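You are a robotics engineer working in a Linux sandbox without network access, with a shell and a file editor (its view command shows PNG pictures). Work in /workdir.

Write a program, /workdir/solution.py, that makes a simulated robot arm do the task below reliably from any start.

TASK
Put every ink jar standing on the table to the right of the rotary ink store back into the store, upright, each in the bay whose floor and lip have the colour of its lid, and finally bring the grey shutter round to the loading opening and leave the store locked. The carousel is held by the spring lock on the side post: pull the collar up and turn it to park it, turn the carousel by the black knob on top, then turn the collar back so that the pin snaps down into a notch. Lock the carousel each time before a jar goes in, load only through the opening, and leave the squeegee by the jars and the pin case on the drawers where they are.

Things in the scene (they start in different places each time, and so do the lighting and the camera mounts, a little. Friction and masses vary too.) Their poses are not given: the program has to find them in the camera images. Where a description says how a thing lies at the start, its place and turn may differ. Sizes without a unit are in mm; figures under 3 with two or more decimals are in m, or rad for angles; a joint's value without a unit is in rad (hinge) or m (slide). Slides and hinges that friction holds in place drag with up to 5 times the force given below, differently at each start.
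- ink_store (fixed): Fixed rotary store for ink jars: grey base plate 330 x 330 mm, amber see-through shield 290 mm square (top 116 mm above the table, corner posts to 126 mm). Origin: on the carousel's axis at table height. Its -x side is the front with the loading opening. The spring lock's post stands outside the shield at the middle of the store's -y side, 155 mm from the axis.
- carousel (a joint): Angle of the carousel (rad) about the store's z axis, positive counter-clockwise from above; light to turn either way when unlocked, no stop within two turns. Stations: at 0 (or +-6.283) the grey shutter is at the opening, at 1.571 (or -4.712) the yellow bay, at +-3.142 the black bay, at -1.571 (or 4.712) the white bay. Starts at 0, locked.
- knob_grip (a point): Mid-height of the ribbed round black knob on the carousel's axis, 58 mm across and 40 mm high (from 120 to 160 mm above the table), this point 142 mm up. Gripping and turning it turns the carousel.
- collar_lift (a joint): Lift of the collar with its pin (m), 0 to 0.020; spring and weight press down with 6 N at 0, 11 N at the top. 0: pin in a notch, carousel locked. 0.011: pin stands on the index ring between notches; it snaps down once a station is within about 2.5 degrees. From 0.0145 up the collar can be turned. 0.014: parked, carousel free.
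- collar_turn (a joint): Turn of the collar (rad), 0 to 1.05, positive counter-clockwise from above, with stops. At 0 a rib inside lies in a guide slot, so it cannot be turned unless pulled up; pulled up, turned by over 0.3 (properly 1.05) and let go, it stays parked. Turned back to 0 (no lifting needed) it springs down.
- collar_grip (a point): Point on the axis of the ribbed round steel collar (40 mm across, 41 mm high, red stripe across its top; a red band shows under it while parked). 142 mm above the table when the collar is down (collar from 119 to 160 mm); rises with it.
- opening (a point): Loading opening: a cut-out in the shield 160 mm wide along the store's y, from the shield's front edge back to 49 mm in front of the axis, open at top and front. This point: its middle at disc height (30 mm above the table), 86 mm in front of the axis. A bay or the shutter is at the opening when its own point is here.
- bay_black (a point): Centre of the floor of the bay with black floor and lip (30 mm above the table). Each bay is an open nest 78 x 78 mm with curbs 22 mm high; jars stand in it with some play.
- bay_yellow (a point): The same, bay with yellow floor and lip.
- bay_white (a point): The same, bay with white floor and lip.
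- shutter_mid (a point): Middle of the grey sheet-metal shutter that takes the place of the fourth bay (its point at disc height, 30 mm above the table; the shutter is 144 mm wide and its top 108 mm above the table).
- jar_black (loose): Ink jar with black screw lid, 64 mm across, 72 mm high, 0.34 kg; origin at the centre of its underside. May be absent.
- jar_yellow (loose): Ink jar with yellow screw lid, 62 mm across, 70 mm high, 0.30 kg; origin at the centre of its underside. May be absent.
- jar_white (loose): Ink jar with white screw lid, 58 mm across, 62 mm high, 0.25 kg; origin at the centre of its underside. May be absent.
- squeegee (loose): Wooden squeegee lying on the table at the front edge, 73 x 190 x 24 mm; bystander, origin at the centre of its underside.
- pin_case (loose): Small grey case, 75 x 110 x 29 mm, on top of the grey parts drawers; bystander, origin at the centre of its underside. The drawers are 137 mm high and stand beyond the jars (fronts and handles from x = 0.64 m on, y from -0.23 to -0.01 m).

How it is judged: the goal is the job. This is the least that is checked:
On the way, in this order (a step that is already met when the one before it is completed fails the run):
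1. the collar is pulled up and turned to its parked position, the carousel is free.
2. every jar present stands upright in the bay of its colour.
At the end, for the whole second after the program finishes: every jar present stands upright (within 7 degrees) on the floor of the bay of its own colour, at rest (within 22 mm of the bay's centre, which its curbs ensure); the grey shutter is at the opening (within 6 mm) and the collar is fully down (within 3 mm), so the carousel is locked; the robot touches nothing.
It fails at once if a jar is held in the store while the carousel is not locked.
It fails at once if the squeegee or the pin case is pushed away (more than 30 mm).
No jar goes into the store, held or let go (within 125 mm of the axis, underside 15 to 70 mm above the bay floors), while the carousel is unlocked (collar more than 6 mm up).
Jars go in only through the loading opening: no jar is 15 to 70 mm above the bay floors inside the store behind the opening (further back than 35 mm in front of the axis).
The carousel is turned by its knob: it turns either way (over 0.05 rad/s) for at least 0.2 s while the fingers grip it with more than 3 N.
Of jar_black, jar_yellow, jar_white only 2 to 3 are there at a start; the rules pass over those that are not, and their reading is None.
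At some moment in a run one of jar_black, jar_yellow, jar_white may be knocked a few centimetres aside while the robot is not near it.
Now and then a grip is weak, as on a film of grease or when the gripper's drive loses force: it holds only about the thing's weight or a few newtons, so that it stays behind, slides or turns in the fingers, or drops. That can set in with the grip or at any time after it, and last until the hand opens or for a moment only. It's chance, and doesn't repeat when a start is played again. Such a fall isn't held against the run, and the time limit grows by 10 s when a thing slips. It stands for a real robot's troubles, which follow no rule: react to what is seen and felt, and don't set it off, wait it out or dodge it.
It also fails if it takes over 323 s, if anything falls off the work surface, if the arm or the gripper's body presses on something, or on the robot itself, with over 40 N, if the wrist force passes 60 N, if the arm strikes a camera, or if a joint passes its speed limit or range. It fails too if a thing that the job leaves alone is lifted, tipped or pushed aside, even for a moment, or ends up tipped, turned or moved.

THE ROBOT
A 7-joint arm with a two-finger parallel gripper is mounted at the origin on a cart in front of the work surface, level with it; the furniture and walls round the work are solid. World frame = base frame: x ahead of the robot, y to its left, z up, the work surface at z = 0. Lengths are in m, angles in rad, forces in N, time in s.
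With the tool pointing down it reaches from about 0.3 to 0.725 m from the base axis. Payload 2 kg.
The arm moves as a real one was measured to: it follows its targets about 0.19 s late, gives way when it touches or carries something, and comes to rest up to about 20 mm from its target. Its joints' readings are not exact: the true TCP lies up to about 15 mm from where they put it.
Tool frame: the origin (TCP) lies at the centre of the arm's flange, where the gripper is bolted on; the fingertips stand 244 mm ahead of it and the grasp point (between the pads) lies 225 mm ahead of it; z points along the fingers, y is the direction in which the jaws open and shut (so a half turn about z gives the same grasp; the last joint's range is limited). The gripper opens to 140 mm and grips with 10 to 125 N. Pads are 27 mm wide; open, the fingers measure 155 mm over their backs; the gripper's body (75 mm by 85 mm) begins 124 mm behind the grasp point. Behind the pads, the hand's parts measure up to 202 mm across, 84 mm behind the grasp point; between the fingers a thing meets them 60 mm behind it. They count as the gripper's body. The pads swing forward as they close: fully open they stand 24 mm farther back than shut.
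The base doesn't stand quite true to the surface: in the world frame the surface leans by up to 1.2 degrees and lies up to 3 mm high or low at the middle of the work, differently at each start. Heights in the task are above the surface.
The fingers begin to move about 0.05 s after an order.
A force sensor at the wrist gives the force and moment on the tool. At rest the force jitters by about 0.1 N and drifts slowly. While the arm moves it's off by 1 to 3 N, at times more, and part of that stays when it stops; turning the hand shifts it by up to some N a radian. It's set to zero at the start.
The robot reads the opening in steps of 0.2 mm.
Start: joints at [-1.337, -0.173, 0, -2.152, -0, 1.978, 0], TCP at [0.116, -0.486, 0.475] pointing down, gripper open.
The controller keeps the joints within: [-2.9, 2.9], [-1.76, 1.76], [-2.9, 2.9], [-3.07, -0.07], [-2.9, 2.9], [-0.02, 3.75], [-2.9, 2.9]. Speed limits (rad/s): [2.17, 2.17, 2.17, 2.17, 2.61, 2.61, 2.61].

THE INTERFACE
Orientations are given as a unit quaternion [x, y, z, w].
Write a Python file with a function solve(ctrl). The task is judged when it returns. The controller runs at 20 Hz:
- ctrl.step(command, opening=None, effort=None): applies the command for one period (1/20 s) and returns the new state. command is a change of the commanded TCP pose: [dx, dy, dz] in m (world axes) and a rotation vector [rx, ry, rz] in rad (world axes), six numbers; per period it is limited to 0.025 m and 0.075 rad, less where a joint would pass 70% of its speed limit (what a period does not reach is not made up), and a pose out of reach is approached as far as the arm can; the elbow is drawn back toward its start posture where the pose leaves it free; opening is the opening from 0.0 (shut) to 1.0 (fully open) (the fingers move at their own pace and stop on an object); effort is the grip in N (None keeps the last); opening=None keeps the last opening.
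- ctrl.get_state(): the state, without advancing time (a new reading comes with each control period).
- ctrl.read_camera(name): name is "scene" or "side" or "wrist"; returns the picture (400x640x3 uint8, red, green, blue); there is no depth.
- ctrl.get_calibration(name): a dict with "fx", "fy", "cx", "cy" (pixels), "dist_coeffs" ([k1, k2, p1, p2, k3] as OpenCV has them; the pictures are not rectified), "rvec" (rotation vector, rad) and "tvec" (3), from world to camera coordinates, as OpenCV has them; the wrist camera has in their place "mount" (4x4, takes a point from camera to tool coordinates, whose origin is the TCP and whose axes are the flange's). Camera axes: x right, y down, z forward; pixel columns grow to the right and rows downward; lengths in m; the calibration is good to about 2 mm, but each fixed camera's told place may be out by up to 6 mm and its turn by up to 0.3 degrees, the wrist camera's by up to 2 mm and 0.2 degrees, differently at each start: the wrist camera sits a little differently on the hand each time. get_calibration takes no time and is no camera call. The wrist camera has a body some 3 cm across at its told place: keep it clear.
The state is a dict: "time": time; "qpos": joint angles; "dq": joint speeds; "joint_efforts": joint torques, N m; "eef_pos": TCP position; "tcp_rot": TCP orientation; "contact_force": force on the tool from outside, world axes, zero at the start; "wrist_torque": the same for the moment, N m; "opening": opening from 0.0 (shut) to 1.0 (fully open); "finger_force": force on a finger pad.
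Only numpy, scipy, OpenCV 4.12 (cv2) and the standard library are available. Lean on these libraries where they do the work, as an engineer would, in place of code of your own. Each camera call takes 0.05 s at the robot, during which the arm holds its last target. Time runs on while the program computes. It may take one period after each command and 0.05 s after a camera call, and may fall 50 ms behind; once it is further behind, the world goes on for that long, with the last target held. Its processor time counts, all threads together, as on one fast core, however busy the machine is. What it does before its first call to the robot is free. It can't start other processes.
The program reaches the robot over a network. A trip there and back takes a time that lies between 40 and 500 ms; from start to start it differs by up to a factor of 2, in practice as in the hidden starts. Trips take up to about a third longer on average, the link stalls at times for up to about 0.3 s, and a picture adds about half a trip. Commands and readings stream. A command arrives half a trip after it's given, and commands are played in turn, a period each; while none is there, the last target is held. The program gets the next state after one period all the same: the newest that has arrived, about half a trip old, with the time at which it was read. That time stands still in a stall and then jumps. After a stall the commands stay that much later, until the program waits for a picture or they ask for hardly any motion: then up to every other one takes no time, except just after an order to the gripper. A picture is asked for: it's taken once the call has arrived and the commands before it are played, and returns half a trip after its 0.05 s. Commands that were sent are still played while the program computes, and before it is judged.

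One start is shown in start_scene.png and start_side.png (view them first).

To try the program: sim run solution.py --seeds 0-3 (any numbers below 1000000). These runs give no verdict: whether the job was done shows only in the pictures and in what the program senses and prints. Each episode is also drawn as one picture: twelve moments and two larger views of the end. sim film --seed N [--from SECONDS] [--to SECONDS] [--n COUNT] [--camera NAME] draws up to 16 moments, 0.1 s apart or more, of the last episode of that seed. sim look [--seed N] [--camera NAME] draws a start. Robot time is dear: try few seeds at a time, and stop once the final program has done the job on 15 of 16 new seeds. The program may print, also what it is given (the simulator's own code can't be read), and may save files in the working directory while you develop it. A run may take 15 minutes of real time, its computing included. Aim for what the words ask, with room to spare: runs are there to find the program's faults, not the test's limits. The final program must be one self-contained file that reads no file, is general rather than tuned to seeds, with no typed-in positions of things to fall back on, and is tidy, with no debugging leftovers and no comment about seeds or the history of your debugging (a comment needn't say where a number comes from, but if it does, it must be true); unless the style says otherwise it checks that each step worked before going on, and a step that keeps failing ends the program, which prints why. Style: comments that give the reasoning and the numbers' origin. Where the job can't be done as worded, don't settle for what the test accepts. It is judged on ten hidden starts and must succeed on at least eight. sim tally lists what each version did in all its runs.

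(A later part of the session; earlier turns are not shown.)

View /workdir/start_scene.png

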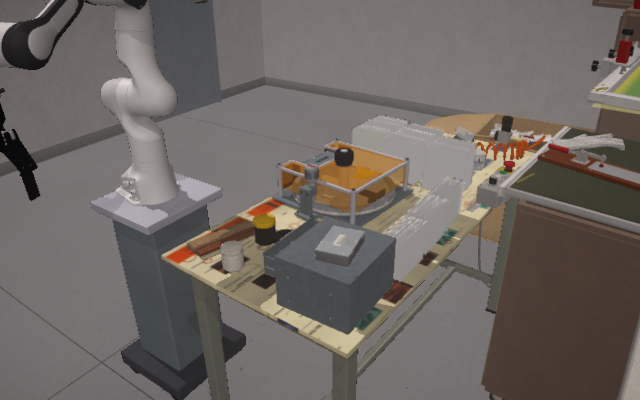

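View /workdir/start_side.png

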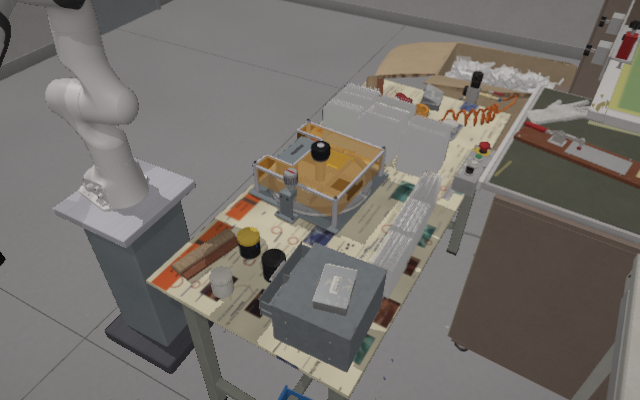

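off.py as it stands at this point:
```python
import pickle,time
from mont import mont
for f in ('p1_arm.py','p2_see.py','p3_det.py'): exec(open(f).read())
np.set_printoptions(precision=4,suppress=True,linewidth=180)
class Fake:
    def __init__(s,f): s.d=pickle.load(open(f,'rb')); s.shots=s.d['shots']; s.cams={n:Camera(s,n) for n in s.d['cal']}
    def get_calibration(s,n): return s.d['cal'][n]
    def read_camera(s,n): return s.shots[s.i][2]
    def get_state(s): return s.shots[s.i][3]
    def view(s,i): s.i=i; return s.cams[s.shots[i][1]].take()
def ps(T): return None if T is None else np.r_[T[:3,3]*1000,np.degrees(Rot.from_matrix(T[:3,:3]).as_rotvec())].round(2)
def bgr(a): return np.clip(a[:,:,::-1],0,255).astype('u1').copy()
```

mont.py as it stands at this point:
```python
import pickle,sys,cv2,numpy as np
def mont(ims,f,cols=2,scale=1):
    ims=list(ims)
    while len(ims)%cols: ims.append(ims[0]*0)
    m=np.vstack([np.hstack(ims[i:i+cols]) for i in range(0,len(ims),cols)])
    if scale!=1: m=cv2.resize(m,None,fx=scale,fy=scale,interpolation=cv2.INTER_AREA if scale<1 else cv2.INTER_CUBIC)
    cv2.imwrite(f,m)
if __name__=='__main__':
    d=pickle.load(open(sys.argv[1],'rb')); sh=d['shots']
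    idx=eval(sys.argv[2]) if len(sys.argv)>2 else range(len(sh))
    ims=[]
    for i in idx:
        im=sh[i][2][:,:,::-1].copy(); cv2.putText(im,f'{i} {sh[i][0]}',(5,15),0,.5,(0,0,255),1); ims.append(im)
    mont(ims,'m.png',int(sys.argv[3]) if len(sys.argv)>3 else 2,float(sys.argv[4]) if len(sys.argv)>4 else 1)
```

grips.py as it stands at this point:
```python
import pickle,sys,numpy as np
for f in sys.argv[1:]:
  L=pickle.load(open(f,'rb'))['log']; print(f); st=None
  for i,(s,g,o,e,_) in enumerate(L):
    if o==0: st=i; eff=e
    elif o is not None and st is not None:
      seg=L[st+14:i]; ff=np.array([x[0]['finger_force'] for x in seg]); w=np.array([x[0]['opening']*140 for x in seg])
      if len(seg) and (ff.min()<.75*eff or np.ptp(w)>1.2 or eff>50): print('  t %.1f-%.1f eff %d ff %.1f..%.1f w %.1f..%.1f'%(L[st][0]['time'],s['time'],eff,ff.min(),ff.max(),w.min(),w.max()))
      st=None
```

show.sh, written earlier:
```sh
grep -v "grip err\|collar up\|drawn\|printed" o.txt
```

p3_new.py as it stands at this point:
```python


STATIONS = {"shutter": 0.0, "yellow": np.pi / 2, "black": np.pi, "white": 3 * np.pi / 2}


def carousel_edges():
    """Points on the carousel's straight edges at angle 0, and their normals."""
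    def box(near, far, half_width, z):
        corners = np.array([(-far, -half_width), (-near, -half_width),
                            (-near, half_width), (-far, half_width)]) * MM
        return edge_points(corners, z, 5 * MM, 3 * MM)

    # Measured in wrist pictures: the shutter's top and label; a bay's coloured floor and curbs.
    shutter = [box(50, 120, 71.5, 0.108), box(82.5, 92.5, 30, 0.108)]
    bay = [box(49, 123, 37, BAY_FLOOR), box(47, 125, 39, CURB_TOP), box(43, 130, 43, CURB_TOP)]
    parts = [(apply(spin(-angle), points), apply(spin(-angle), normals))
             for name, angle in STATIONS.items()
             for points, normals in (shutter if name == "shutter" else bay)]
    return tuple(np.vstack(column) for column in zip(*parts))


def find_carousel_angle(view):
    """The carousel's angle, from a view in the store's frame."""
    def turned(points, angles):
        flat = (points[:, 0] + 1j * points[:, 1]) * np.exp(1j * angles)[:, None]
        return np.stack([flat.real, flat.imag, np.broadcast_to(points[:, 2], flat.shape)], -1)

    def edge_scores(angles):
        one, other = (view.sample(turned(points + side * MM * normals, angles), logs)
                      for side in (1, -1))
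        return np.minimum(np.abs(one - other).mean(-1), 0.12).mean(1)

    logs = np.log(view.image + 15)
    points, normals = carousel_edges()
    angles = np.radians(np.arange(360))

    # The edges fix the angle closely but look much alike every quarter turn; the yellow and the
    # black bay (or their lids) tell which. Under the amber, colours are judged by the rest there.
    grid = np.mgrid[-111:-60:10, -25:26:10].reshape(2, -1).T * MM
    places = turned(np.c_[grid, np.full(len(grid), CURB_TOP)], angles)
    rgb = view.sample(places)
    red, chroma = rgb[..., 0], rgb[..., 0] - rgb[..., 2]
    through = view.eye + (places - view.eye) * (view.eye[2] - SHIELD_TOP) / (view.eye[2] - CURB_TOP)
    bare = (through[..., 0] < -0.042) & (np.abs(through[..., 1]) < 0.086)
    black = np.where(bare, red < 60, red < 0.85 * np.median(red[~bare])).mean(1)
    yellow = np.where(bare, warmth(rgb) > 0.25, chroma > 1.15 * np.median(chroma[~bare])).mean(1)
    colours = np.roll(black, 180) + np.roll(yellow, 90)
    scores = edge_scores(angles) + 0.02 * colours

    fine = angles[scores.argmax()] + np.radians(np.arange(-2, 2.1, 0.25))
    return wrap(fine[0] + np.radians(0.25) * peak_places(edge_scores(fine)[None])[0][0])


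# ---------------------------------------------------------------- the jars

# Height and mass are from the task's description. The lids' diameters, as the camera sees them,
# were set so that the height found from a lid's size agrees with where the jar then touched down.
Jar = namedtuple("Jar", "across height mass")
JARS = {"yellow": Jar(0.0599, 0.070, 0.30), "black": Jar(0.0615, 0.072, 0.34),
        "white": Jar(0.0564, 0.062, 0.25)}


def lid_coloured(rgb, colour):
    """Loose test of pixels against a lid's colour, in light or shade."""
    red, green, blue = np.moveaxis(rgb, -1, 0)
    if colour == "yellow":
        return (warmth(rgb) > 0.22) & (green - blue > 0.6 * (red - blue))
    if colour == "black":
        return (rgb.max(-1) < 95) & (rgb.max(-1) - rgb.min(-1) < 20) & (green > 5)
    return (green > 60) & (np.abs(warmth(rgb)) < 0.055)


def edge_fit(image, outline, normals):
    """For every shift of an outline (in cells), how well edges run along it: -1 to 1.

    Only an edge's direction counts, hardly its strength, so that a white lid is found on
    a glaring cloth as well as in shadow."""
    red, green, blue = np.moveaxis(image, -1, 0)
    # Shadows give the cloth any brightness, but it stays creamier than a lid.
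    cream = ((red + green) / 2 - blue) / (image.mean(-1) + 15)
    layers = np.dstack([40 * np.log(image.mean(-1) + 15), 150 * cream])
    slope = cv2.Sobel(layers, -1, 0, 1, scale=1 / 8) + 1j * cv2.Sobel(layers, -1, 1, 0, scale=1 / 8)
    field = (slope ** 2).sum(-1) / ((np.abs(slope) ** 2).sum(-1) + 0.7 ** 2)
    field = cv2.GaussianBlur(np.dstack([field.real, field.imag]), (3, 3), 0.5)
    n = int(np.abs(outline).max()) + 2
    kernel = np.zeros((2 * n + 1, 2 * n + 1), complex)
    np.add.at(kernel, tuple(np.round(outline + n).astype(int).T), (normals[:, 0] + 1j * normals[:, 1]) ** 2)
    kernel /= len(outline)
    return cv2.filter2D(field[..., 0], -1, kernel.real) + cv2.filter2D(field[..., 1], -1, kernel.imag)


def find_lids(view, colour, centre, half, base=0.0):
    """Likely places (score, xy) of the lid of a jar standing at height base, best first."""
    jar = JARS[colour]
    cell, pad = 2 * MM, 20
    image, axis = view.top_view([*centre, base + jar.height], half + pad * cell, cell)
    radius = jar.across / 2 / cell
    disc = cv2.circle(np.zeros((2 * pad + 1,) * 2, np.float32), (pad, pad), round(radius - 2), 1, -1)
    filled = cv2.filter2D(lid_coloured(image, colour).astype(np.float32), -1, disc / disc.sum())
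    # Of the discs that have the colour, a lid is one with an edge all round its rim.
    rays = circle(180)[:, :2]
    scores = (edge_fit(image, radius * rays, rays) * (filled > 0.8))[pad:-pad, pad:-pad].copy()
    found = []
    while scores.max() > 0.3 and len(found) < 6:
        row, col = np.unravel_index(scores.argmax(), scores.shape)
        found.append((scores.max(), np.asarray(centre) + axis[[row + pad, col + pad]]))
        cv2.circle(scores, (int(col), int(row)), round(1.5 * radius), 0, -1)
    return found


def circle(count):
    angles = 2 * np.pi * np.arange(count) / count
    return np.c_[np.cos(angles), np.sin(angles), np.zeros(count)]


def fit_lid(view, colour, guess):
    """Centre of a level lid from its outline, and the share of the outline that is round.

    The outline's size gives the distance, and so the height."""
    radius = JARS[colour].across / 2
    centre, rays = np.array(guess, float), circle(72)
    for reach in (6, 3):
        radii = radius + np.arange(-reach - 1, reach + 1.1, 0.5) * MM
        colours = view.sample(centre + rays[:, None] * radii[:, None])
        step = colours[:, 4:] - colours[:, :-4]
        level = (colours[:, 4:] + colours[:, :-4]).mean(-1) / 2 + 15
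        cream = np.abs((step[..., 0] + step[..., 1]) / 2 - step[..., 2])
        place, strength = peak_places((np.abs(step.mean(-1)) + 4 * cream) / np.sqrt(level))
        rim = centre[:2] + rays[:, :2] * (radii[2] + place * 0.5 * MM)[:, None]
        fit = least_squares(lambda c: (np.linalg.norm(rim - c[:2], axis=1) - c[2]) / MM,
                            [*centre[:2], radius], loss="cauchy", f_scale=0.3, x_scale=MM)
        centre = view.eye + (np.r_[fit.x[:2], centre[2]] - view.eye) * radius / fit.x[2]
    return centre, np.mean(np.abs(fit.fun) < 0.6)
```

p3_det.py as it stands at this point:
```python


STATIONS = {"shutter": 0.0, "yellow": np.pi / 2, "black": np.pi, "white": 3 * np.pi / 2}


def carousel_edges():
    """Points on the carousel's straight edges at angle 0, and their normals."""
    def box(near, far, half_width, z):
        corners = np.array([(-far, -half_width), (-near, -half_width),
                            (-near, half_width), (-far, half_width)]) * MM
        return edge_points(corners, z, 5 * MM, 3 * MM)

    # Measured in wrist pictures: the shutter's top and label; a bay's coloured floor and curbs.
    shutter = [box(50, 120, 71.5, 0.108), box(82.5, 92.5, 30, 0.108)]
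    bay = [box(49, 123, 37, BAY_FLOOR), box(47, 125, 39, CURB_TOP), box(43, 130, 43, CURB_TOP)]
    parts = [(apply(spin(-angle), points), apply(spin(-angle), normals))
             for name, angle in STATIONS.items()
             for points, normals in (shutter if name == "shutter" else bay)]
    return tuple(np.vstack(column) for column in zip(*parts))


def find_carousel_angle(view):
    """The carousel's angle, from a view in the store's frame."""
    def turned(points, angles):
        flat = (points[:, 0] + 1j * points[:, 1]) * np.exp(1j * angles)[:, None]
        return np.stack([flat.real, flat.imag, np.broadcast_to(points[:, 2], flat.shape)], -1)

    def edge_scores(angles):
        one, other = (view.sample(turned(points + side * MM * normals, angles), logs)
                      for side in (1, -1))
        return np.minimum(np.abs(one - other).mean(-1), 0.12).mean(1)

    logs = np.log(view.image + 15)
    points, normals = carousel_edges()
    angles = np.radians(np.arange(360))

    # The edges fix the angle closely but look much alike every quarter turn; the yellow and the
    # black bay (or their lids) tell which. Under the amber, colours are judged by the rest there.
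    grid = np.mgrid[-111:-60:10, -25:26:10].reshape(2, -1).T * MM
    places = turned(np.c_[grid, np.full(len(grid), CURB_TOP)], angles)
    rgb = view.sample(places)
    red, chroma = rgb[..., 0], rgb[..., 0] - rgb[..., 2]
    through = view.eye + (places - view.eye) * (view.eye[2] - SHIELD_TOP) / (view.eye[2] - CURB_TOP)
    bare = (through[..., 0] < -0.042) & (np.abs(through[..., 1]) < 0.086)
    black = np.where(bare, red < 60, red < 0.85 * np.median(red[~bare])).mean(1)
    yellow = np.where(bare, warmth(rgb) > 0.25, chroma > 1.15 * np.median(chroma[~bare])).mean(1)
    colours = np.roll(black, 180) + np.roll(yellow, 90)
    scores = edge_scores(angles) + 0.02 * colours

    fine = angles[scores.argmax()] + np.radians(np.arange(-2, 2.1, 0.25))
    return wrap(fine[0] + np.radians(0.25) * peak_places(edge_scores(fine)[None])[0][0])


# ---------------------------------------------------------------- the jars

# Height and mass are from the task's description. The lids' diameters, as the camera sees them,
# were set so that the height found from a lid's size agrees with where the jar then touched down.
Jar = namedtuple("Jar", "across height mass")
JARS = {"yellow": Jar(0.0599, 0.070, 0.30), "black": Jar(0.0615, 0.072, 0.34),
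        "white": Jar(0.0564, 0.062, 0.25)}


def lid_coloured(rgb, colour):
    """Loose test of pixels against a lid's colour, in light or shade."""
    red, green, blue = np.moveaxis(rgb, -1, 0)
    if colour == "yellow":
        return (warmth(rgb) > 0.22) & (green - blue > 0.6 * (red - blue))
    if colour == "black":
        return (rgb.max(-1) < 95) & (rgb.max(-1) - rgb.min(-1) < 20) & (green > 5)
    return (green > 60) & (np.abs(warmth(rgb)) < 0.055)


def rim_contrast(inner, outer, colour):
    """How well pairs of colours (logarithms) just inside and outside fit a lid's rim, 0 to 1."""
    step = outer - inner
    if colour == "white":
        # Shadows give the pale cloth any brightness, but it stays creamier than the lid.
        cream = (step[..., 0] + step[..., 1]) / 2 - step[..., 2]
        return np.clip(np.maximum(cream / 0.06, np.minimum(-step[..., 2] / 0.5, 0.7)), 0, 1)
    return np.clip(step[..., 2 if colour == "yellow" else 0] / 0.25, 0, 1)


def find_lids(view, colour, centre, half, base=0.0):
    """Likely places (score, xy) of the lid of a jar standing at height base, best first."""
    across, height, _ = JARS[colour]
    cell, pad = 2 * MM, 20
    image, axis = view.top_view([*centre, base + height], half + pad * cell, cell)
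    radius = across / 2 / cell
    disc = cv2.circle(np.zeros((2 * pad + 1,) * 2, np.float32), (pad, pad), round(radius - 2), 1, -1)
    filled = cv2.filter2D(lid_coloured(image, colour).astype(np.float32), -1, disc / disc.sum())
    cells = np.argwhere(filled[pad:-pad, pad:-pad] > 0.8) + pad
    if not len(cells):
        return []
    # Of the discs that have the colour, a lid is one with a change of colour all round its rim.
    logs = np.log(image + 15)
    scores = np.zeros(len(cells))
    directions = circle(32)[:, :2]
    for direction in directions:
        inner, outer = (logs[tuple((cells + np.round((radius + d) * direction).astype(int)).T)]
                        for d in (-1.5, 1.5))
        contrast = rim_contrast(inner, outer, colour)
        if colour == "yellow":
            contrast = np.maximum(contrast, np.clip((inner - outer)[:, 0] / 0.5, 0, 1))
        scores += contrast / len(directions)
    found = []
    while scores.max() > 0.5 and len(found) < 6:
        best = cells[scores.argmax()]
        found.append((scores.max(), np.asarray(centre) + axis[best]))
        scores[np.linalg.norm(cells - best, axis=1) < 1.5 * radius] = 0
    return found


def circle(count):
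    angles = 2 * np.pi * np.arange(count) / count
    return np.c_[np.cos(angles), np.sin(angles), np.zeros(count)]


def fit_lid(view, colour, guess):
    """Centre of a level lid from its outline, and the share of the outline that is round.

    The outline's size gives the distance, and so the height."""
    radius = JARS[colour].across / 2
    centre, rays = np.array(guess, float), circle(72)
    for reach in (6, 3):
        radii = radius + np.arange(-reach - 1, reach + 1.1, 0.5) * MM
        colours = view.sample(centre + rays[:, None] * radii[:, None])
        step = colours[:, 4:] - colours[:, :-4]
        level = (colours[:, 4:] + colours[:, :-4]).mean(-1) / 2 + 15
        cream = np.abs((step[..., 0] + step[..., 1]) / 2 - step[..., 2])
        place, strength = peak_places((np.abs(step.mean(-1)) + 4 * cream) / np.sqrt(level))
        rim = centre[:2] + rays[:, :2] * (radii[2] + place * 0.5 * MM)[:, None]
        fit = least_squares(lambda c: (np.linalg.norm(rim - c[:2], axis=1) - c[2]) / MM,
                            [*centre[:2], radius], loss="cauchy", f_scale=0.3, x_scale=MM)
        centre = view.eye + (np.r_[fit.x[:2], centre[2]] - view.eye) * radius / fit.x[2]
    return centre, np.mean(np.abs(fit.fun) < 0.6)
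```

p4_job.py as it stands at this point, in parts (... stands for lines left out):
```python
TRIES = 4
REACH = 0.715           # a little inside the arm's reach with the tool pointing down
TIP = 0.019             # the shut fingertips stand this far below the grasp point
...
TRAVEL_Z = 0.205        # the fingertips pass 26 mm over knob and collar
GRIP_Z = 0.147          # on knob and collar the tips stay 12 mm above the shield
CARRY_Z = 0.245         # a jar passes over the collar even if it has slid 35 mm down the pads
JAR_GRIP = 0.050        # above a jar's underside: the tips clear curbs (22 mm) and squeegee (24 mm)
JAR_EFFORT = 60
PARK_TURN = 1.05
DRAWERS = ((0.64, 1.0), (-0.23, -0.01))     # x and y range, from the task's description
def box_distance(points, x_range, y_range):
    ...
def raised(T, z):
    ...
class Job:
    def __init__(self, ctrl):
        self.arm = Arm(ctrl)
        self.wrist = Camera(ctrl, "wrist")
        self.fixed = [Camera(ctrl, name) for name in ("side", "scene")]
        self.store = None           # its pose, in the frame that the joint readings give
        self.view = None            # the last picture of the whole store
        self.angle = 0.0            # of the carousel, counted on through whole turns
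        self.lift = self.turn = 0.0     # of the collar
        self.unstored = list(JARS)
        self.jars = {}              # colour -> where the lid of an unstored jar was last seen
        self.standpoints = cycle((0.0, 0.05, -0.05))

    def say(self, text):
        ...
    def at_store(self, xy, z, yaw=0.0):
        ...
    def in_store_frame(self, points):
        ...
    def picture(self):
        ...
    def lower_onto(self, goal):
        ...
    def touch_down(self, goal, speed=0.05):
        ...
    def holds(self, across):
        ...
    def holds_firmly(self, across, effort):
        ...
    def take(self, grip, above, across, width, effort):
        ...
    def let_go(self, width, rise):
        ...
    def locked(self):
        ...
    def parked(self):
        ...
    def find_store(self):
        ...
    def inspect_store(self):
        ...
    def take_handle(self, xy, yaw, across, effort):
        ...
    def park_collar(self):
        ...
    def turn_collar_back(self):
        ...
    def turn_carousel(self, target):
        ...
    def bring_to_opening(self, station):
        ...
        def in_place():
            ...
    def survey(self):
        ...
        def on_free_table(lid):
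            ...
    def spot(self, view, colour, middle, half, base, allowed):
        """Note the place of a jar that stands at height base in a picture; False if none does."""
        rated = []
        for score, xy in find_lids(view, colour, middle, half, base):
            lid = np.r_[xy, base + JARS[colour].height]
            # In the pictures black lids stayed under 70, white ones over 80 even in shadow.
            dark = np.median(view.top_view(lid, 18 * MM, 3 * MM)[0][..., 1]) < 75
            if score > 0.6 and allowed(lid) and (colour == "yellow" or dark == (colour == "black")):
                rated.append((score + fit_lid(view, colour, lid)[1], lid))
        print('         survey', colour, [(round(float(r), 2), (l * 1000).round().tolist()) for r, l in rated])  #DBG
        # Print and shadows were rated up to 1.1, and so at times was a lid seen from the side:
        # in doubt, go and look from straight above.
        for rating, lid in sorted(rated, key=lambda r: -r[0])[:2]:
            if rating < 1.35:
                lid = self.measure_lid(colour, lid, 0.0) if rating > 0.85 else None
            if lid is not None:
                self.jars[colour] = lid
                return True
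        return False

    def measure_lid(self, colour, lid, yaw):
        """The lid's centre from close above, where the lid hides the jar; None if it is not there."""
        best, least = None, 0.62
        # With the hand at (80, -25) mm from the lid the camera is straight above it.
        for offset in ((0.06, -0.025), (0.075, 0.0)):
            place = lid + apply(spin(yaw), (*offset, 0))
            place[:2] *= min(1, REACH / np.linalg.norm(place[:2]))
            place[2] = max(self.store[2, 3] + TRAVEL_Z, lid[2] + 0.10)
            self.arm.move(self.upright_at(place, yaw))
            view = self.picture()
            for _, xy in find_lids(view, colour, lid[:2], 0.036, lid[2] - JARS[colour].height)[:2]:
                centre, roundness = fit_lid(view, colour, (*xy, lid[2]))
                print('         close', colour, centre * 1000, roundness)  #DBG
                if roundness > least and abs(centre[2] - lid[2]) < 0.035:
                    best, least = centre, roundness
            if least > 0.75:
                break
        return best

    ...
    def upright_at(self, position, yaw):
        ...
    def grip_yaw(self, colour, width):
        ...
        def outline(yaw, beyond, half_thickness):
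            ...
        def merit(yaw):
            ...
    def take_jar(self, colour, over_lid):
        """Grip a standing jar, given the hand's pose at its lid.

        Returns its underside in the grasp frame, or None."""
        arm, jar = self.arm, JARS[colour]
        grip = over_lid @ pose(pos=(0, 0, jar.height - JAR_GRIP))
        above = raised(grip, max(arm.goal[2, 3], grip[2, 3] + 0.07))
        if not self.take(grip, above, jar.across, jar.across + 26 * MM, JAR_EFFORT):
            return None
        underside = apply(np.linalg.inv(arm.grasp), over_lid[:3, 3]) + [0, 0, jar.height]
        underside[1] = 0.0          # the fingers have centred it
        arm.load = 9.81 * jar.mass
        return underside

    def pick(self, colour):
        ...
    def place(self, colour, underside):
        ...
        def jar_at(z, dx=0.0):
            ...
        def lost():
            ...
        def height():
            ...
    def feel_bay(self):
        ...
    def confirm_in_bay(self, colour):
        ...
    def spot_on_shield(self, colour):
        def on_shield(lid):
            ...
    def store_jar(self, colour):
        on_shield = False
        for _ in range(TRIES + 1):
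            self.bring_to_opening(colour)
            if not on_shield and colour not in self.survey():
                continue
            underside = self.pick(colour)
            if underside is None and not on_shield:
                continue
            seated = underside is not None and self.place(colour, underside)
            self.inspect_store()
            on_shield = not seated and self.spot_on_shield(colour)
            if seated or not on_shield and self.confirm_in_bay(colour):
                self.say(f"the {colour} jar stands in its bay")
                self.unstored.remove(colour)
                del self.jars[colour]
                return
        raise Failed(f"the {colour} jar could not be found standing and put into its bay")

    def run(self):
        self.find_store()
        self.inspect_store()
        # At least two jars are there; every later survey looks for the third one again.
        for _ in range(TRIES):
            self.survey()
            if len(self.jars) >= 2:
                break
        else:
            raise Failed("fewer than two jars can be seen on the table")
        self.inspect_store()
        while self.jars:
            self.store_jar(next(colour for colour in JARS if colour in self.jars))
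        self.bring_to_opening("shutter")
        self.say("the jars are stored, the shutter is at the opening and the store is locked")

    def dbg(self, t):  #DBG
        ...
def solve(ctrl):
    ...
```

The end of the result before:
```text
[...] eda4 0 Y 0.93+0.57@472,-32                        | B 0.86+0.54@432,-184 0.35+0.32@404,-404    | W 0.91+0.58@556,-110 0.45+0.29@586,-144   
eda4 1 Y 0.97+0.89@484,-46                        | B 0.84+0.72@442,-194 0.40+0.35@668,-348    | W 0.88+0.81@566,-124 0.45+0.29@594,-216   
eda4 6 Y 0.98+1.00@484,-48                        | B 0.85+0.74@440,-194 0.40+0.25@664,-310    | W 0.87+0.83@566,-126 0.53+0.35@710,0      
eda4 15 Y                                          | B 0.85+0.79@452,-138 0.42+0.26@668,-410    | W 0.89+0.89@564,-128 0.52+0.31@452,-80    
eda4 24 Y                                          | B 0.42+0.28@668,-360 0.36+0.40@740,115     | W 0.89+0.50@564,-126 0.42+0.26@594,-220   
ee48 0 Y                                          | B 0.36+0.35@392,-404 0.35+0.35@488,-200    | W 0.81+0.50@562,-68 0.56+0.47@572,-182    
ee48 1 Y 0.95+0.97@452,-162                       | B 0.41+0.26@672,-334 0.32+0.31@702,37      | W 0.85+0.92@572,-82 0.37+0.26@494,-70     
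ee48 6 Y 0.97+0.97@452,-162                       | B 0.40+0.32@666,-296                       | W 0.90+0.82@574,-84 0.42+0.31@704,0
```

```bash
cd /workdir; cp p3_new.py p3_det.py; python3 - <<'E'
s=open('p3_det.py').read()
a=s.index('def fit_lid')
s=s[:a]+'''def fit_lid(view, colour, guess):
    """Centre of a level lid from its outline, and the share of the outline that is round.

    The outline's size gives the distance, and so the height."""
    def change(inner, outer):
        step = outer - inner
        cream = (step[..., 0] + step[..., 1]) / 2 - step[..., 2]
        return np.abs(step.mean(-1)) + 4 * np.abs(cream)

    radius = JARS[colour].across / 2
    centre, rays = np.array(guess, float), circle(72)
    for reach in (6, 3):
        radii = radius + np.arange(-reach - 1, reach + 1.1, 0.5) * MM
        colours = view.sample(centre + rays[:, None] * radii[:, None])
        inner, outer = colours[:, :-4], colours[:, 4:]
        place, _ = peak_places(change(inner, outer) / np.sqrt((inner + outer).mean(-1) + 30))
        rim = centre[:2] + rays[:, :2] * (radii[2] + place * 0.5 * MM)[:, None]
        fit = least_squares(lambda c: (np.linalg.norm(rim - c[:2], axis=1) - c[2]) / MM,
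                            [*centre[:2], radius], loss="cauchy", f_scale=0.3, x_scale=MM)
        centre = view.eye + (np.r_[fit.x[:2], centre[2]] - view.eye) * radius / fit.x[2]
    view.chg = np.median(change(colours[:, 0], colours[:, -1]))  #DBG
    # A ring printed on the cloth is round too, but has the same colour within and without.
    solid = np.median(change(colours[:, 0], colours[:, -1])) > 0
    return centre, solid * np.mean(np.abs(fit.fun) < 0.6)
'''
open('p3_det.py','w').write(s)
E
python3 -c "
from off import *
for f,i,xy in (('old/dev_35fd.pkl',26,(546,-154)),('old/dev_35fd.pkl',24,(546,-162)),('old/dev_35fd.pkl',15,(544,-168)),('old/dev_35fd.pkl',26,(532,-96)),('d/dev_35a5.pkl',2,(460,5)),('d/dev_35a5.pkl',6,(460,1)),('d/dev_35a5.pkl',7,(460,1)),('d/dev_35a5.pkl',8,(460,1)),('d/dev_35a5.pkl',9,(460,1)),('d/e4_6572.pkl',5,(446,-30)),('d/e4_6572.pkl',4,(446,-30)),('old/dev_6572.pkl',25,(446,-28))):
  v=Fake(f).view(i); g=find_lids(v,'white',np.array(xy)/1e3,.02,.013); print(f,i,g[:1],fit_lid(v,'white',(*(g[0][1] if g else np.array(xy)/1e3),.075)),v.chg)
"
sh build.sh; cat dev.py - > e6.py <<'E'
def run(s):
    a=s.arm; s.find_store(); s.inspect_store(); s.survey()
    c='yellow'; lid=s.measure_lid(c,s.jars[c],0)
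    g=s.upright_at(lid,0)@pose(pos=(0,0,.001))
    a.set_width(.09); a.move(raised(g,.2)); a.settle(); s.lower_onto(g); a.set_width(0,10); a.wait_for_fingers(); s.dbg('grip')
    a.load=3; up=raised(g,g[2,3]+.05); a.move(up,speed=.1); s.picture()
    for an in (.3,.6):
        a.move(up@pose(Rot.from_euler('y',an))); a.hold(.6); s.wrist.take(); s.dbg('tilt'); print(a.state['wrist_torque'])
    a.move(up); a.hold(.6); s.wrist.take(); s.touch_down(raised(g,g[2,3]-.008)); s.let_go(.09,up); s.wrist.take()
Job.run=run
E
sim run e6.py --seeds 8 | grep -v survey;  f=$(ls -t d/dev*|head -1); python3 mont.py $f "range(-5,0)" 3
```

View /workdir/m.png

```text
old/dev_35fd.pkl 26 [(np.float32(0.5413586), array([ 0.546, -0.154]))] (array([ 0.5454, -0.1496,  0.0941]), np.float64(0.4305555555555556)) 35.858074
old/dev_35fd.pkl 24 [(np.float32(0.5794227), array([ 0.544, -0.162]))] (array([ 0.5491, -0.1629,  0.0477]), np.float64(0.7777777777777778)) 23.587078
old/dev_35fd.pkl 15 [(np.float32(0.59066176), array([ 0.544, -0.17 ]))] (array([ 0.5489, -0.1671,  0.0473]), np.float64(0.8194444444444444)) 32.524086
old/dev_35fd.pkl 26 [(np.float32(0.9080517), array([ 0.53 , -0.096]))] (array([ 0.5305, -0.0968,  0.0777]), np.float64(0.9583333333333334)) 97.82634
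d/dev_35a5.pkl 2 [(np.float32(0.68392015), array([0.46 , 0.005]))] (array([0.4605, 0.0043, 0.0763]), np.float64(0.5694444444444444)) 55.28418
d/dev_35a5.pkl 6 [(np.float32(0.59521484), array([0.46 , 0.003]))] (array([0.46  , 0.0039, 0.0681]), np.float64(0.6944444444444444)) 41.229492
d/dev_35a5.pkl 7 [(np.float32(0.8974909), array([0.46 , 0.001]))] (array([0.4603, 0.0022, 0.0763]), np.float64(0.6111111111111112)) 82.36279
d/dev_35a5.pkl 8 [(np.float32(0.62548345), array([0.458, 0.003]))] (array([0.4596, 0.0069, 0.067 ]), np.float64(0.8333333333333334)) 20.299152
d/dev_35a5.pkl 9 [(np.float32(0.90606594), array([0.46 , 0.003]))] (array([0.4599, 0.0039, 0.0766]), np.float64(0.7777777777777778)) 83.683266
d/e4_6572.pkl 5 [(np.float32(0.60299313), array([ 0.446, -0.03 ]))] (array([ 0.4448, -0.0311,  0.0769]), np.float64(0.6944444444444444)) 45.335938
d/e4_6572.pkl 4 [(np.float32(0.46080613), array([ 0.444, -0.032]))] (array([ 0.4452, -0.0302,  0.0683]), np.float64(0.5972222222222222)) 18.176758
old/dev_6572.pkl 25 [(np.float32(0.86558276), array([ 0.446, -0.026]))] (array([ 0.4451, -0.0272,  0.078 ]), np.float64(0.9166666666666666)) 72.29427
seed 8: ran (23.87 s, 0.17 s of it while the program computed)
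  peaks (forces smoothed over 0.04 s; joint_speed as a share of its limit): {'wrist_N': 4.53, 'joint_speed': 0.67}
  printed:
       4.7 s  collar up -0 mm and turned 0.00, carousel at 0.0 degrees
             close yellow [546.74  -95.365  78.971] 1.0
             grip err [ 0.   0.2 -0.   0.4 -0.6  1.1] F [ 2.8  0.4 -1.3] w 59.3 ff 11.1
             tilt err [-3.1 -0.2  0.4  5.7 11.3 -0.8] F [ 2.1  0.7 -2.7] w 59.3 ff 11.0
    [ 0.001  0.921 -0.021]
             tilt err [-0.1  3.7 -1.1 10.4 80.4  5.8] F [ 2.2  0.6 -2.3] w 59.3 ff 11.0
    [-0.033  1.571 -0.033]
             down err [2.7 2.  8.1 5.  7.8 5.7] F [ 2.   0.8 -0.4] w 59.3 ff 11.2
    saved d/dev_3df7.pkl
seed 8 drawn, picture: /workdir/pics/film_28_8.png
1 run
```

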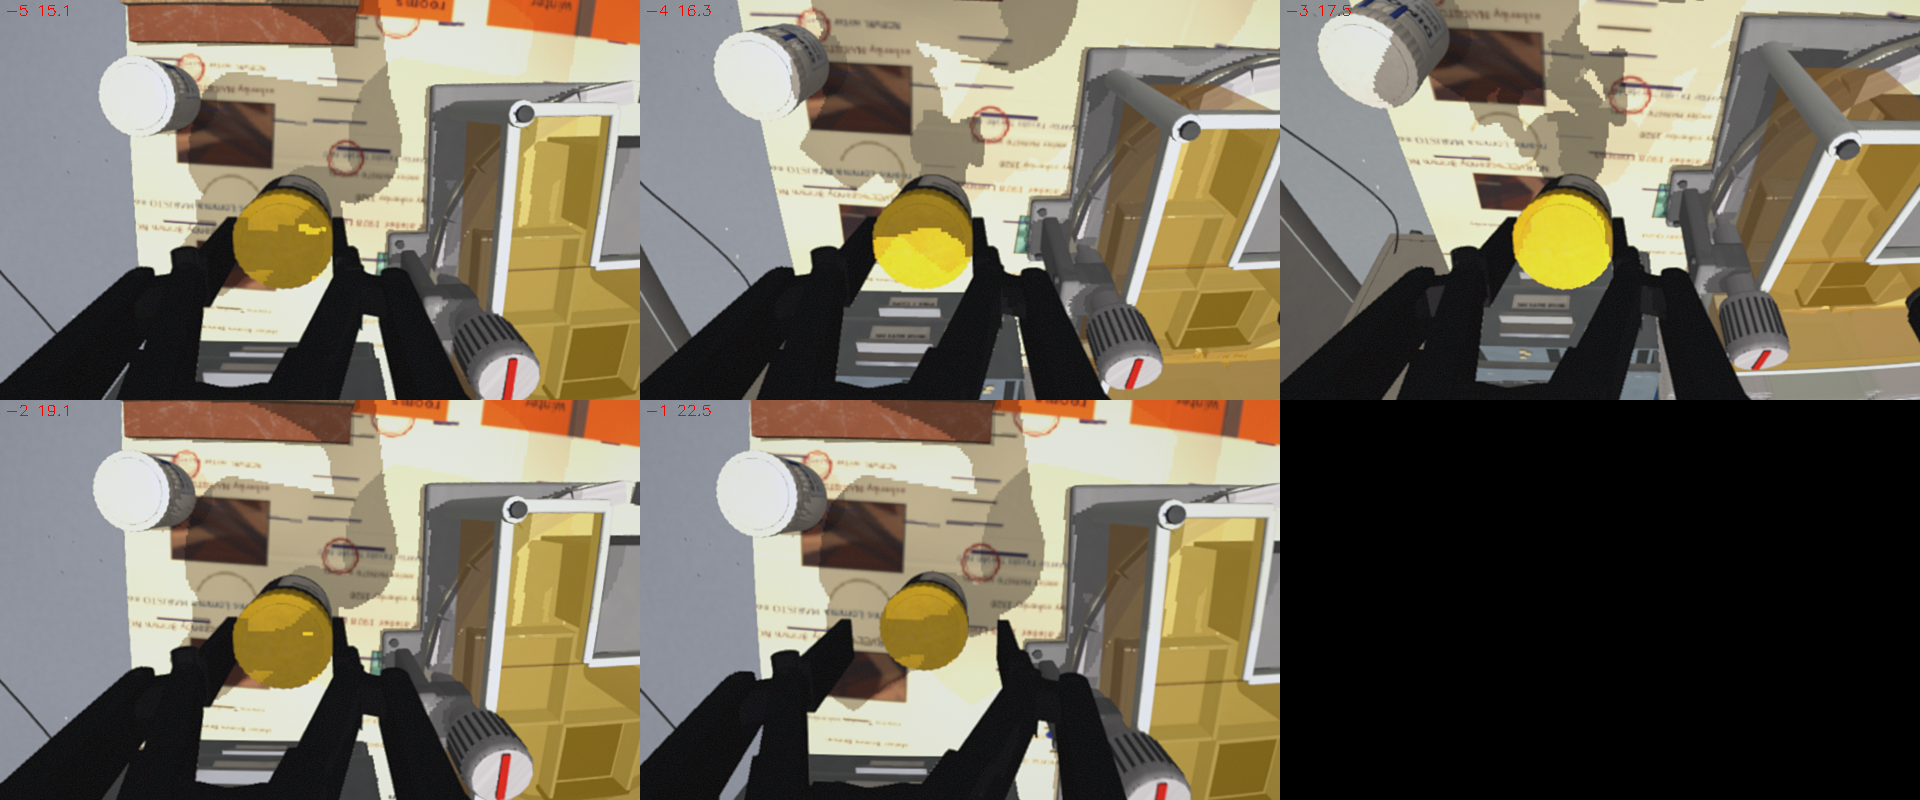

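```bash
cd /workdir; python3 - <<'E'
s=open('p3_det.py').read()
a=s.index('def fit_lid')
s=s[:a]+'''def fit_lid(view, colour, guess):
    """Centre of a level lid from its outline, and the share of the outline that is round.

    The outline's size gives the distance, and so the height."""
    radius = JARS[colour].across / 2
    centre, rays = np.array(guess, float), circle(72)
    for reach in (6, 3):
        radii = radius + np.arange(-reach - 1, reach + 1.1, 0.5) * MM
        colours = view.sample(centre + rays[:, None] * radii[:, None])
        inner, outer = colours[:, :-4], colours[:, 4:]
        change = np.abs((outer - inner).mean(-1)) + 4 * np.abs(cream(outer - inner))
        place, _ = peak_places(change / np.sqrt((inner + outer).mean(-1) + 30))
        rim = centre[:2] + rays[:, :2] * (radii[2] + place * 0.5 * MM)[:, None]
        fit = least_squares(lambda c: (np.linalg.norm(rim - c[:2], axis=1) - c[2]) / MM,
                            [*centre[:2], radius], loss="cauchy", f_scale=0.3, x_scale=MM)
        centre = view.eye + (np.r_[fit.x[:2], centre[2]] - view.eye) * radius / fit.x[2]
    roundness = np.mean(np.abs(fit.fun) < 0.6)
    if colour == "white":
        # A ring printed on the pale cloth is round too, but as creamy within as without.
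        within, without = (view.sample(centre + rays[:, None] * (radius + d)) for d in (-7 * MM, 7 * MM))
        view.chg = np.median(cream(without) / without.mean(-1).clip(1) - cream(within) / within.mean(-1).clip(1))
    return centre, roundness
'''
s=s.replace('''    red, green, blue = np.moveaxis(image, -1, 0)
    # Shadows give the cloth any brightness, but it stays creamier than a lid.
    cream = ((red + green) / 2 - blue) / (image.mean(-1) + 15)
    layers = np.dstack([40 * np.log(image.mean(-1) + 15), 150 * cream])
''','''    level = image.mean(-1) + 15
    layers = np.dstack([40 * np.log(level), 150 * cream(image) / level])
''').replace('def lid_coloured(','''def cream(rgb):
    """Shadows give the cloth any brightness, but it stays creamier than a white lid."""
    return (rgb[..., 0] + rgb[..., 1]) / 2 - rgb[..., 2]


def lid_coloured(''')
open('p3_det.py','w').write(s)
E
cat > t_ph.py <<'E'
from off import *
for f,i,xy in (('old/dev_35fd.pkl',26,(546,-154)),('old/dev_35fd.pkl',24,(546,-162)),('old/dev_35fd.pkl',15,(544,-168)),('old/dev_ee48.pkl',0,(572,-182)),('old/dev_35fd.pkl',26,(532,-96)),('d/dev_35a5.pkl',2,(460,5)),('d/dev_35a5.pkl',6,(460,1)),('d/dev_35a5.pkl',7,(460,1)),('d/dev_35a5.pkl',8,(460,1)),('d/dev_35a5.pkl',9,(460,1)),('d/e4_6572.pkl',5,(446,-30)),('d/e4_6572.pkl',4,(446,-30)),('old/dev_6572.pkl',25,(446,-28)),('old/dev_4931.pkl',26,(582,-178)),('old/dev_4931.pkl',25,(582,-165)),('old/dev_a9c3.pkl',16,(446,-218)),('old/dev_5762.pkl',25,(557,7))):
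  v=Fake(f).view(i); g=find_lids(v,'white',np.array(xy)/1e3,.02,.013); print(f,i,fit_lid(v,'white',(*(g[0][1] if g else np.array(xy)/1e3),.075)),getattr(v,'chg',0))
E
python3 t_ph.py
```

```text
old/dev_35fd.pkl 26 (array([ 0.5454, -0.1496,  0.0941]), np.float64(0.4305555555555556)) -0.018608589
old/dev_35fd.pkl 24 (array([ 0.5491, -0.1629,  0.0477]), np.float64(0.7777777777777778)) 0.002623275
old/dev_35fd.pkl 15 (array([ 0.5489, -0.1671,  0.0473]), np.float64(0.8194444444444444)) 0.014965728
old/dev_ee48.pkl 0 (array([ 0.5446, -0.1524,  0.008 ]), np.float64(0.4861111111111111)) 0.008881889
old/dev_35fd.pkl 26 (array([ 0.5305, -0.0968,  0.0777]), np.float64(0.9583333333333334)) 0.115098424
d/dev_35a5.pkl 2 (array([0.4605, 0.0043, 0.0763]), np.float64(0.5694444444444444)) 0.042257242
d/dev_35a5.pkl 6 (array([0.46  , 0.0039, 0.0681]), np.float64(0.6944444444444444)) 0.030215539
d/dev_35a5.pkl 7 (array([0.4603, 0.0022, 0.0763]), np.float64(0.6111111111111112)) 0.094450995
d/dev_35a5.pkl 8 (array([0.4596, 0.0069, 0.067 ]), np.float64(0.8333333333333334)) 0.025809076
d/dev_35a5.pkl 9 (array([0.4599, 0.0039, 0.0766]), np.float64(0.7777777777777778)) 0.067551926
d/e4_6572.pkl 5 (array([ 0.4448, -0.0311,  0.0769]), np.float64(0.6944444444444444)) 0.036462452
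d/e4_6572.pkl 4 (array([ 0.4452, -0.0302,  0.0683]), np.float64(0.5972222222222222)) 0.029236106
old/dev_6572.pkl 25 (array([ 0.4451, -0.0272,  0.078 ]), np.float64(0.9166666666666666)) 0.11144431
old/dev_4931.pkl 26 (array([ 0.5814, -0.1793,  0.0735]), np.float64(0.7083333333333334)) 0.04643306
old/dev_4931.pkl 25 (array([ 0.5816, -0.1647,  0.0687]), np.float64(0.875)) 0.068590075
old/dev_a9c3.pkl 16 (array([ 0.4463, -0.2187,  0.0778]), np.float64(0.9166666666666666)) 0.118394956
old/dev_5762.pkl 25 (array([0.5569, 0.0072, 0.0757]), np.float64(0.875)) 0.12095316
```

```bash
cd /workdir; python3 - <<'E'
s=open('p3_det.py').read()
a=s.index('    if colour == "white":\n        # A ring')
s=s[:a]+'''    if colour == "white":
        # A ring printed on the cloth is round too, but about as creamy within as without:
        # it differed by up to 0.015, a lid even in glare by 0.025.
        within, without = (view.sample(centre + rays[:, None] * (radius + d)) + 1
                           for d in (-7 * MM, 7 * MM))
        if np.median(cream(without) / without.mean(-1) - cream(within) / within.mean(-1)) < 0.02:
            roundness = 0.0
    return centre, roundness
'''
open('p3_det.py','w').write(s)
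s=open('p4_job.py').read()
a=s.index('        rated = []'); b=s.index('    def measure_lid')
s=s[:a]+'''        for score, xy in find_lids(view, colour, middle, half, base):
            lid = np.r_[xy, base + JARS[colour].height]
            # In the pictures black lids stayed under 70, white ones over 80 even in shadow.
            dark = np.median(view.top_view(lid, 18 * MM, 3 * MM)[0][..., 1]) < 75
            if not allowed(lid) or colour != "yellow" and dark != (colour == "black"):
                continue
            print('         survey', colour, round(float(score), 2), (lid * 1000).round(), round(fit_lid(view, colour, lid)[1], 2))  #DBG
            # Lids mostly score over 0.75, but in glare no more than print and shadows can:
            # in doubt, go and look from straight above.
            if score < 0.75 or fit_lid(view, colour, lid)[1] < 0.55:
                lid = self.measure_lid(colour, lid, 0.0)
            if lid is not None:
                self.jars[colour] = lid
                return True
        return False

'''+s[b:]
s=s.replace("find_lids(view, colour, middle, half, base):","find_lids(view, colour, middle, half, base, least=0.55):")
s=s.replace("""            for _, xy in find_lids(view, colour, lid[:2], 0.036, lid[2] - JARS[colour].height)[:2]:""","""            base = lid[2] - JARS[colour].height
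            for _, xy in find_lids(view, colour, lid[:2], 0.036, base, least=0.4)[:2]:""")
s=s.replace("best, least = None, 0.62","best, least = None, 0.5     # clutter was found round on 0.45 of its outline at most")
s=s.replace("""        self.jars = {}              # colour""","""        self.gripped = set()        # the colours of jars that the fingers have felt
        self.jars = {}              # colour""")
s=s.replace("""        underside = apply(np.linalg.inv(arm.grasp), over_lid""","""        self.gripped.add(colour)
        underside = apply(np.linalg.inv(arm.grasp), over_lid""")
s=s.replace("""        raise Failed(f"the {colour} jar could not be found standing and put into its bay")
""","""        if colour in self.gripped or len(self.gripped | set(self.jars)) < len(JARS):
            raise Failed(f"the {colour} jar could not be found standing and put into its bay")
        # The third jar may be absent, and then this was a trick of the light.
        self.say(f"what looked like a {colour} jar could not be gripped; going on without it")
        self.unstored.remove(colour)
        del self.jars[colour]
""")
s=s.replace("""        self.say("the jars are stored, the shutter is at the opening and the store is locked")""","""        self.say(f"{len(self.gripped)} jars stored, shutter at the opening, store locked")""")
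open('p4_job.py','w').write(s)
s=open('p3_det.py').read()
s=s.replace("def find_lids(view, colour, centre, half, base=0.0):","def find_lids(view, colour, centre, half, base, least):").replace("scores.max() > 0.3 and","scores.max() > least and")
open('p3_det.py','w').write(s)
E
python3 -c "
import pickle,numpy as np
for f in ('d/dev_3df7.pkl','old/dev_4931.pkl'):
  L=pickle.load(open(f,'rb'))['log']; dq=np.array([abs(x[0]['dq'])/[2.17,2.17,2.17,2.17,2.61,2.61,2.61] for x in L]); 
  for i in np.argsort(-dq.max(1))[:12:4]: print(L[i][0]['time'],dq[i].round(2))"
cat > build.sh <<'E'
cd /workdir
cat p1_arm.py p2_see.py p3_det.py p4_job.py > full.py
python3 - <<'F'
s=''.join(l for l in open('full.py') if '#DBG' not in l)
s=s.replace('\n\n\n\ndef solve','\n\n\ndef solve')
open('solution.py','w').write(s)
F
cat full.py rec.py - > dev.py <<'F'
_solve=solve
def solve(c):
    c=Rec(c)
    init=Arm.__init__
    def init2(s,k): init(s,k); c.arm=s
    Arm.__init__=init2
    try: _solve(c)
    finally: Arm.__init__=init; c.save('dev')
F
E
rm -rf old2; mkdir old2; mv d/dev* old2; sh build.sh; sim run dev.py --seeds 4,22,9,21 > o.txt; sh show.sh | grep -v "down err"; python3 grips.py d/dev*
```

```text
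18.2 [0.07 0.17 0.07 0.52 0.23 0.67 0.23]
18.25 [0.04 0.22 0.05 0.55 0.18 0.65 0.19]
15.6 [0.   0.22 0.03 0.48 0.19 0.59 0.18]
93.4917 [0.07 0.14 0.19 0.14 0.01 0.   0.67]
93.6417 [0.09 0.17 0.16 0.17 0.   0.   0.65]
93.2917 [0.06 0.09 0.2  0.09 0.03 0.01 0.61]
seed 4: ran (191.09 s, 1.52 s of it while the program computed)
  peaks (forces smoothed over 0.04 s; joint_speed as a share of its limit): {'wrist_N': 17.46, 'joint_speed': 0.5}
             survey yellow 0.96 [ 546. -169.   83.] 0.83
             survey black 0.9 [ 452. -211.   85.] 0.85
             survey white 0.69 [460.   3.  75.] 0.61
             close white [459.464   7.702  75.358] 0.8888888888888888
             survey yellow 0.95 [ 546. -170.   83.] 0.85
             survey black 0.89 [ 450. -212.   85.] 0.81
             survey white 0.97 [460.   4.  75.] 0.99
             close yellow [ 545.494 -169.989   84.206] 1.0
      45.4 s  picking the yellow jar
             jar bottom [-86.662  -0.509  30.473]
      62.1 s  the yellow jar stands in its bay
             survey black 0.86 [ 452. -211.   85.] 0.57
             survey white 0.59 [460.   1.  75.] 0.72
             close white [459.433   7.592  75.875] 0.9027777777777778
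             close black [ 451.33  -211.984   87.235] 0.9305555555555556
      96.1 s  picking the black jar
             jar bottom [-87.15   -1.087  31.705]
     112.3 s  the black jar stands in its bay
             survey white 0.71 [460.   3.  75.] 0.56
             close white [459.456   7.805  74.721] 0.9027777777777778
             close white [459.647   7.802  75.475] 0.8888888888888888
     145.7 s  picking the white jar
             jar bottom [-87.235  -0.655  31.178]
     160.9 s  the white jar stands in its bay
     189.3 s  3 jars stored, shutter at the opening, store locked
    saved d/dev_35a5.pkl
seed 22: ran (139.67 s, 1.02 s of it while the program computed)
  peaks (forces smoothed over 0.04 s; joint_speed as a share of its limit): {'wrist_N': 16.74, 'joint_speed': 0.5}
             survey yellow 0.95 [ 452. -161.   79.] 0.85
             survey white 0.83 [574. -83.  71.] 0.85
             survey yellow 0.96 [ 452. -162.   79.] 0.94
             survey white 0.88 [574. -86.  71.] 0.85
             close yellow [ 450.466 -162.638   81.896] 1.0
      42.5 s  picking the yellow jar
             jar bottom [-86.326  -1.952  31.379]
      59.5 s  the yellow jar stands in its bay
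             survey white 0.92 [572. -85.  71.] 0.9
             close white [574.173 -80.689  72.348] 0.9444444444444444
      96.6 s  picking the white jar
             jar bottom [-86.786  -2.266  30.441]
     111.8 s  the white jar stands in its bay
     138.0 s  2 jars stored, shutter at the opening, store locked
    saved d/dev_ee48.pkl
seed 9: ran (185.92 s, 1.08 s of it while the program computed)
  peaks (forces smoothed over 0.04 s; joint_speed as a share of its limit): {'wrist_N': 15.96, 'joint_speed': 0.5}
             survey yellow 0.98 [444. -38.  81.] 1.0
             survey black 0.83 [ 454. -194.   83.] 0.74
             survey white 0.89 [ 580. -138.   73.] 0.89
             survey yellow 0.97 [444. -41.  81.] 0.99
             survey black 0.81 [ 454. -197.   83.] 0.58
             survey white 0.92 [528. -97.  73.] 0.94
             close yellow [443.675 -35.927  80.538] 1.0
      42.5 s  picking the yellow jar
             jar bottom [-86.823  -0.583  28.937]
      57.5 s  the yellow jar stands in its bay
             survey black 0.87 [ 454. -197.   83.] 0.78
             survey white 0.81 [528. -97.  73.] 0.78
             close black [ 454.605 -194.695   87.761] 0.9444444444444444
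      89.7 s  picking the black jar
             jar bottom [-86.484  -0.858  32.312]
     107.9 s  the black jar stands in its bay
             survey white 0.88 [528. -97.  73.] 0.83
             close white [529.852 -92.25   75.799] 0.9305555555555556
     139.5 s  picking the white jar
             jar bottom [-86.778  -0.055  31.67 ]
     156.0 s  the white jar stands in its bay
     184.0 s  3 jars stored, shutter at the opening, store locked
    saved d/dev_35fd.pkl
seed 21: ran (145.15 s, 1.24 s of it while the program computed)
  peaks (forces smoothed over 0.04 s; joint_speed as a share of its limit): {'wrist_N': 17.44, 'joint_speed': 0.51}
             survey yellow 0.97 [474. -62.  83.] 0.86
             survey white 0.91 [ 504. -176.   75.] 1.0
             survey yellow 0.98 [514. -81.  83.] 0.94
             survey white 0.91 [ 502. -179.   75.] 0.94
             close yellow [514.102 -76.91   84.613] 0.9861111111111112
      44.3 s  picking the yellow jar
             jar bottom [-87.728  -0.311  28.226]
      60.9 s  the yellow jar stands in its bay
             survey white 0.9 [ 504. -179.   76.] 0.92
             close white [ 503.086 -177.011   81.901] 0.9166666666666666
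      98.9 s  picking the white jar
             jar bottom [-85.635  -1.123  33.062]
     114.3 s  the white jar stands in its bay
     143.2 s  2 jars stored, shutter at the opening, store locked
    saved d/dev_730e.pkl
4 run
d/dev_35a5.pkl
  t 49.5-59.4 eff 60 ff 62.8..63.1 w 57.7..57.7
  t 99.8-109.6 eff 60 ff 62.9..65.7 w 59.5..59.7
  t 149.4-158.3 eff 60 ff 62.5..63.3 w 53.1..53.1
d/dev_35fd.pkl
  t 46.1-54.9 eff 60 ff 61.9..62.3 w 57.7..57.7
  t 95.4-105.1 eff 60 ff 63.1..66.4 w 59.5..59.5
  t 144.2-153.3 eff 60 ff 62.4..63.1 w 52.9..53.1
d/dev_730e.pkl
  t 48.6-58.2 eff 60 ff 62.5..65.5 w 57.7..57.7
  t 102.6-111.6 eff 60 ff 62.3..63.1 w 52.9..52.9
d/dev_ee48.pkl
  t 48.2-56.9 eff 60 ff 62.6..64.0 w 57.5..57.7
  t 101.1-109.2 eff 60 ff 62.7..65.0 w 53.1..53.1
```

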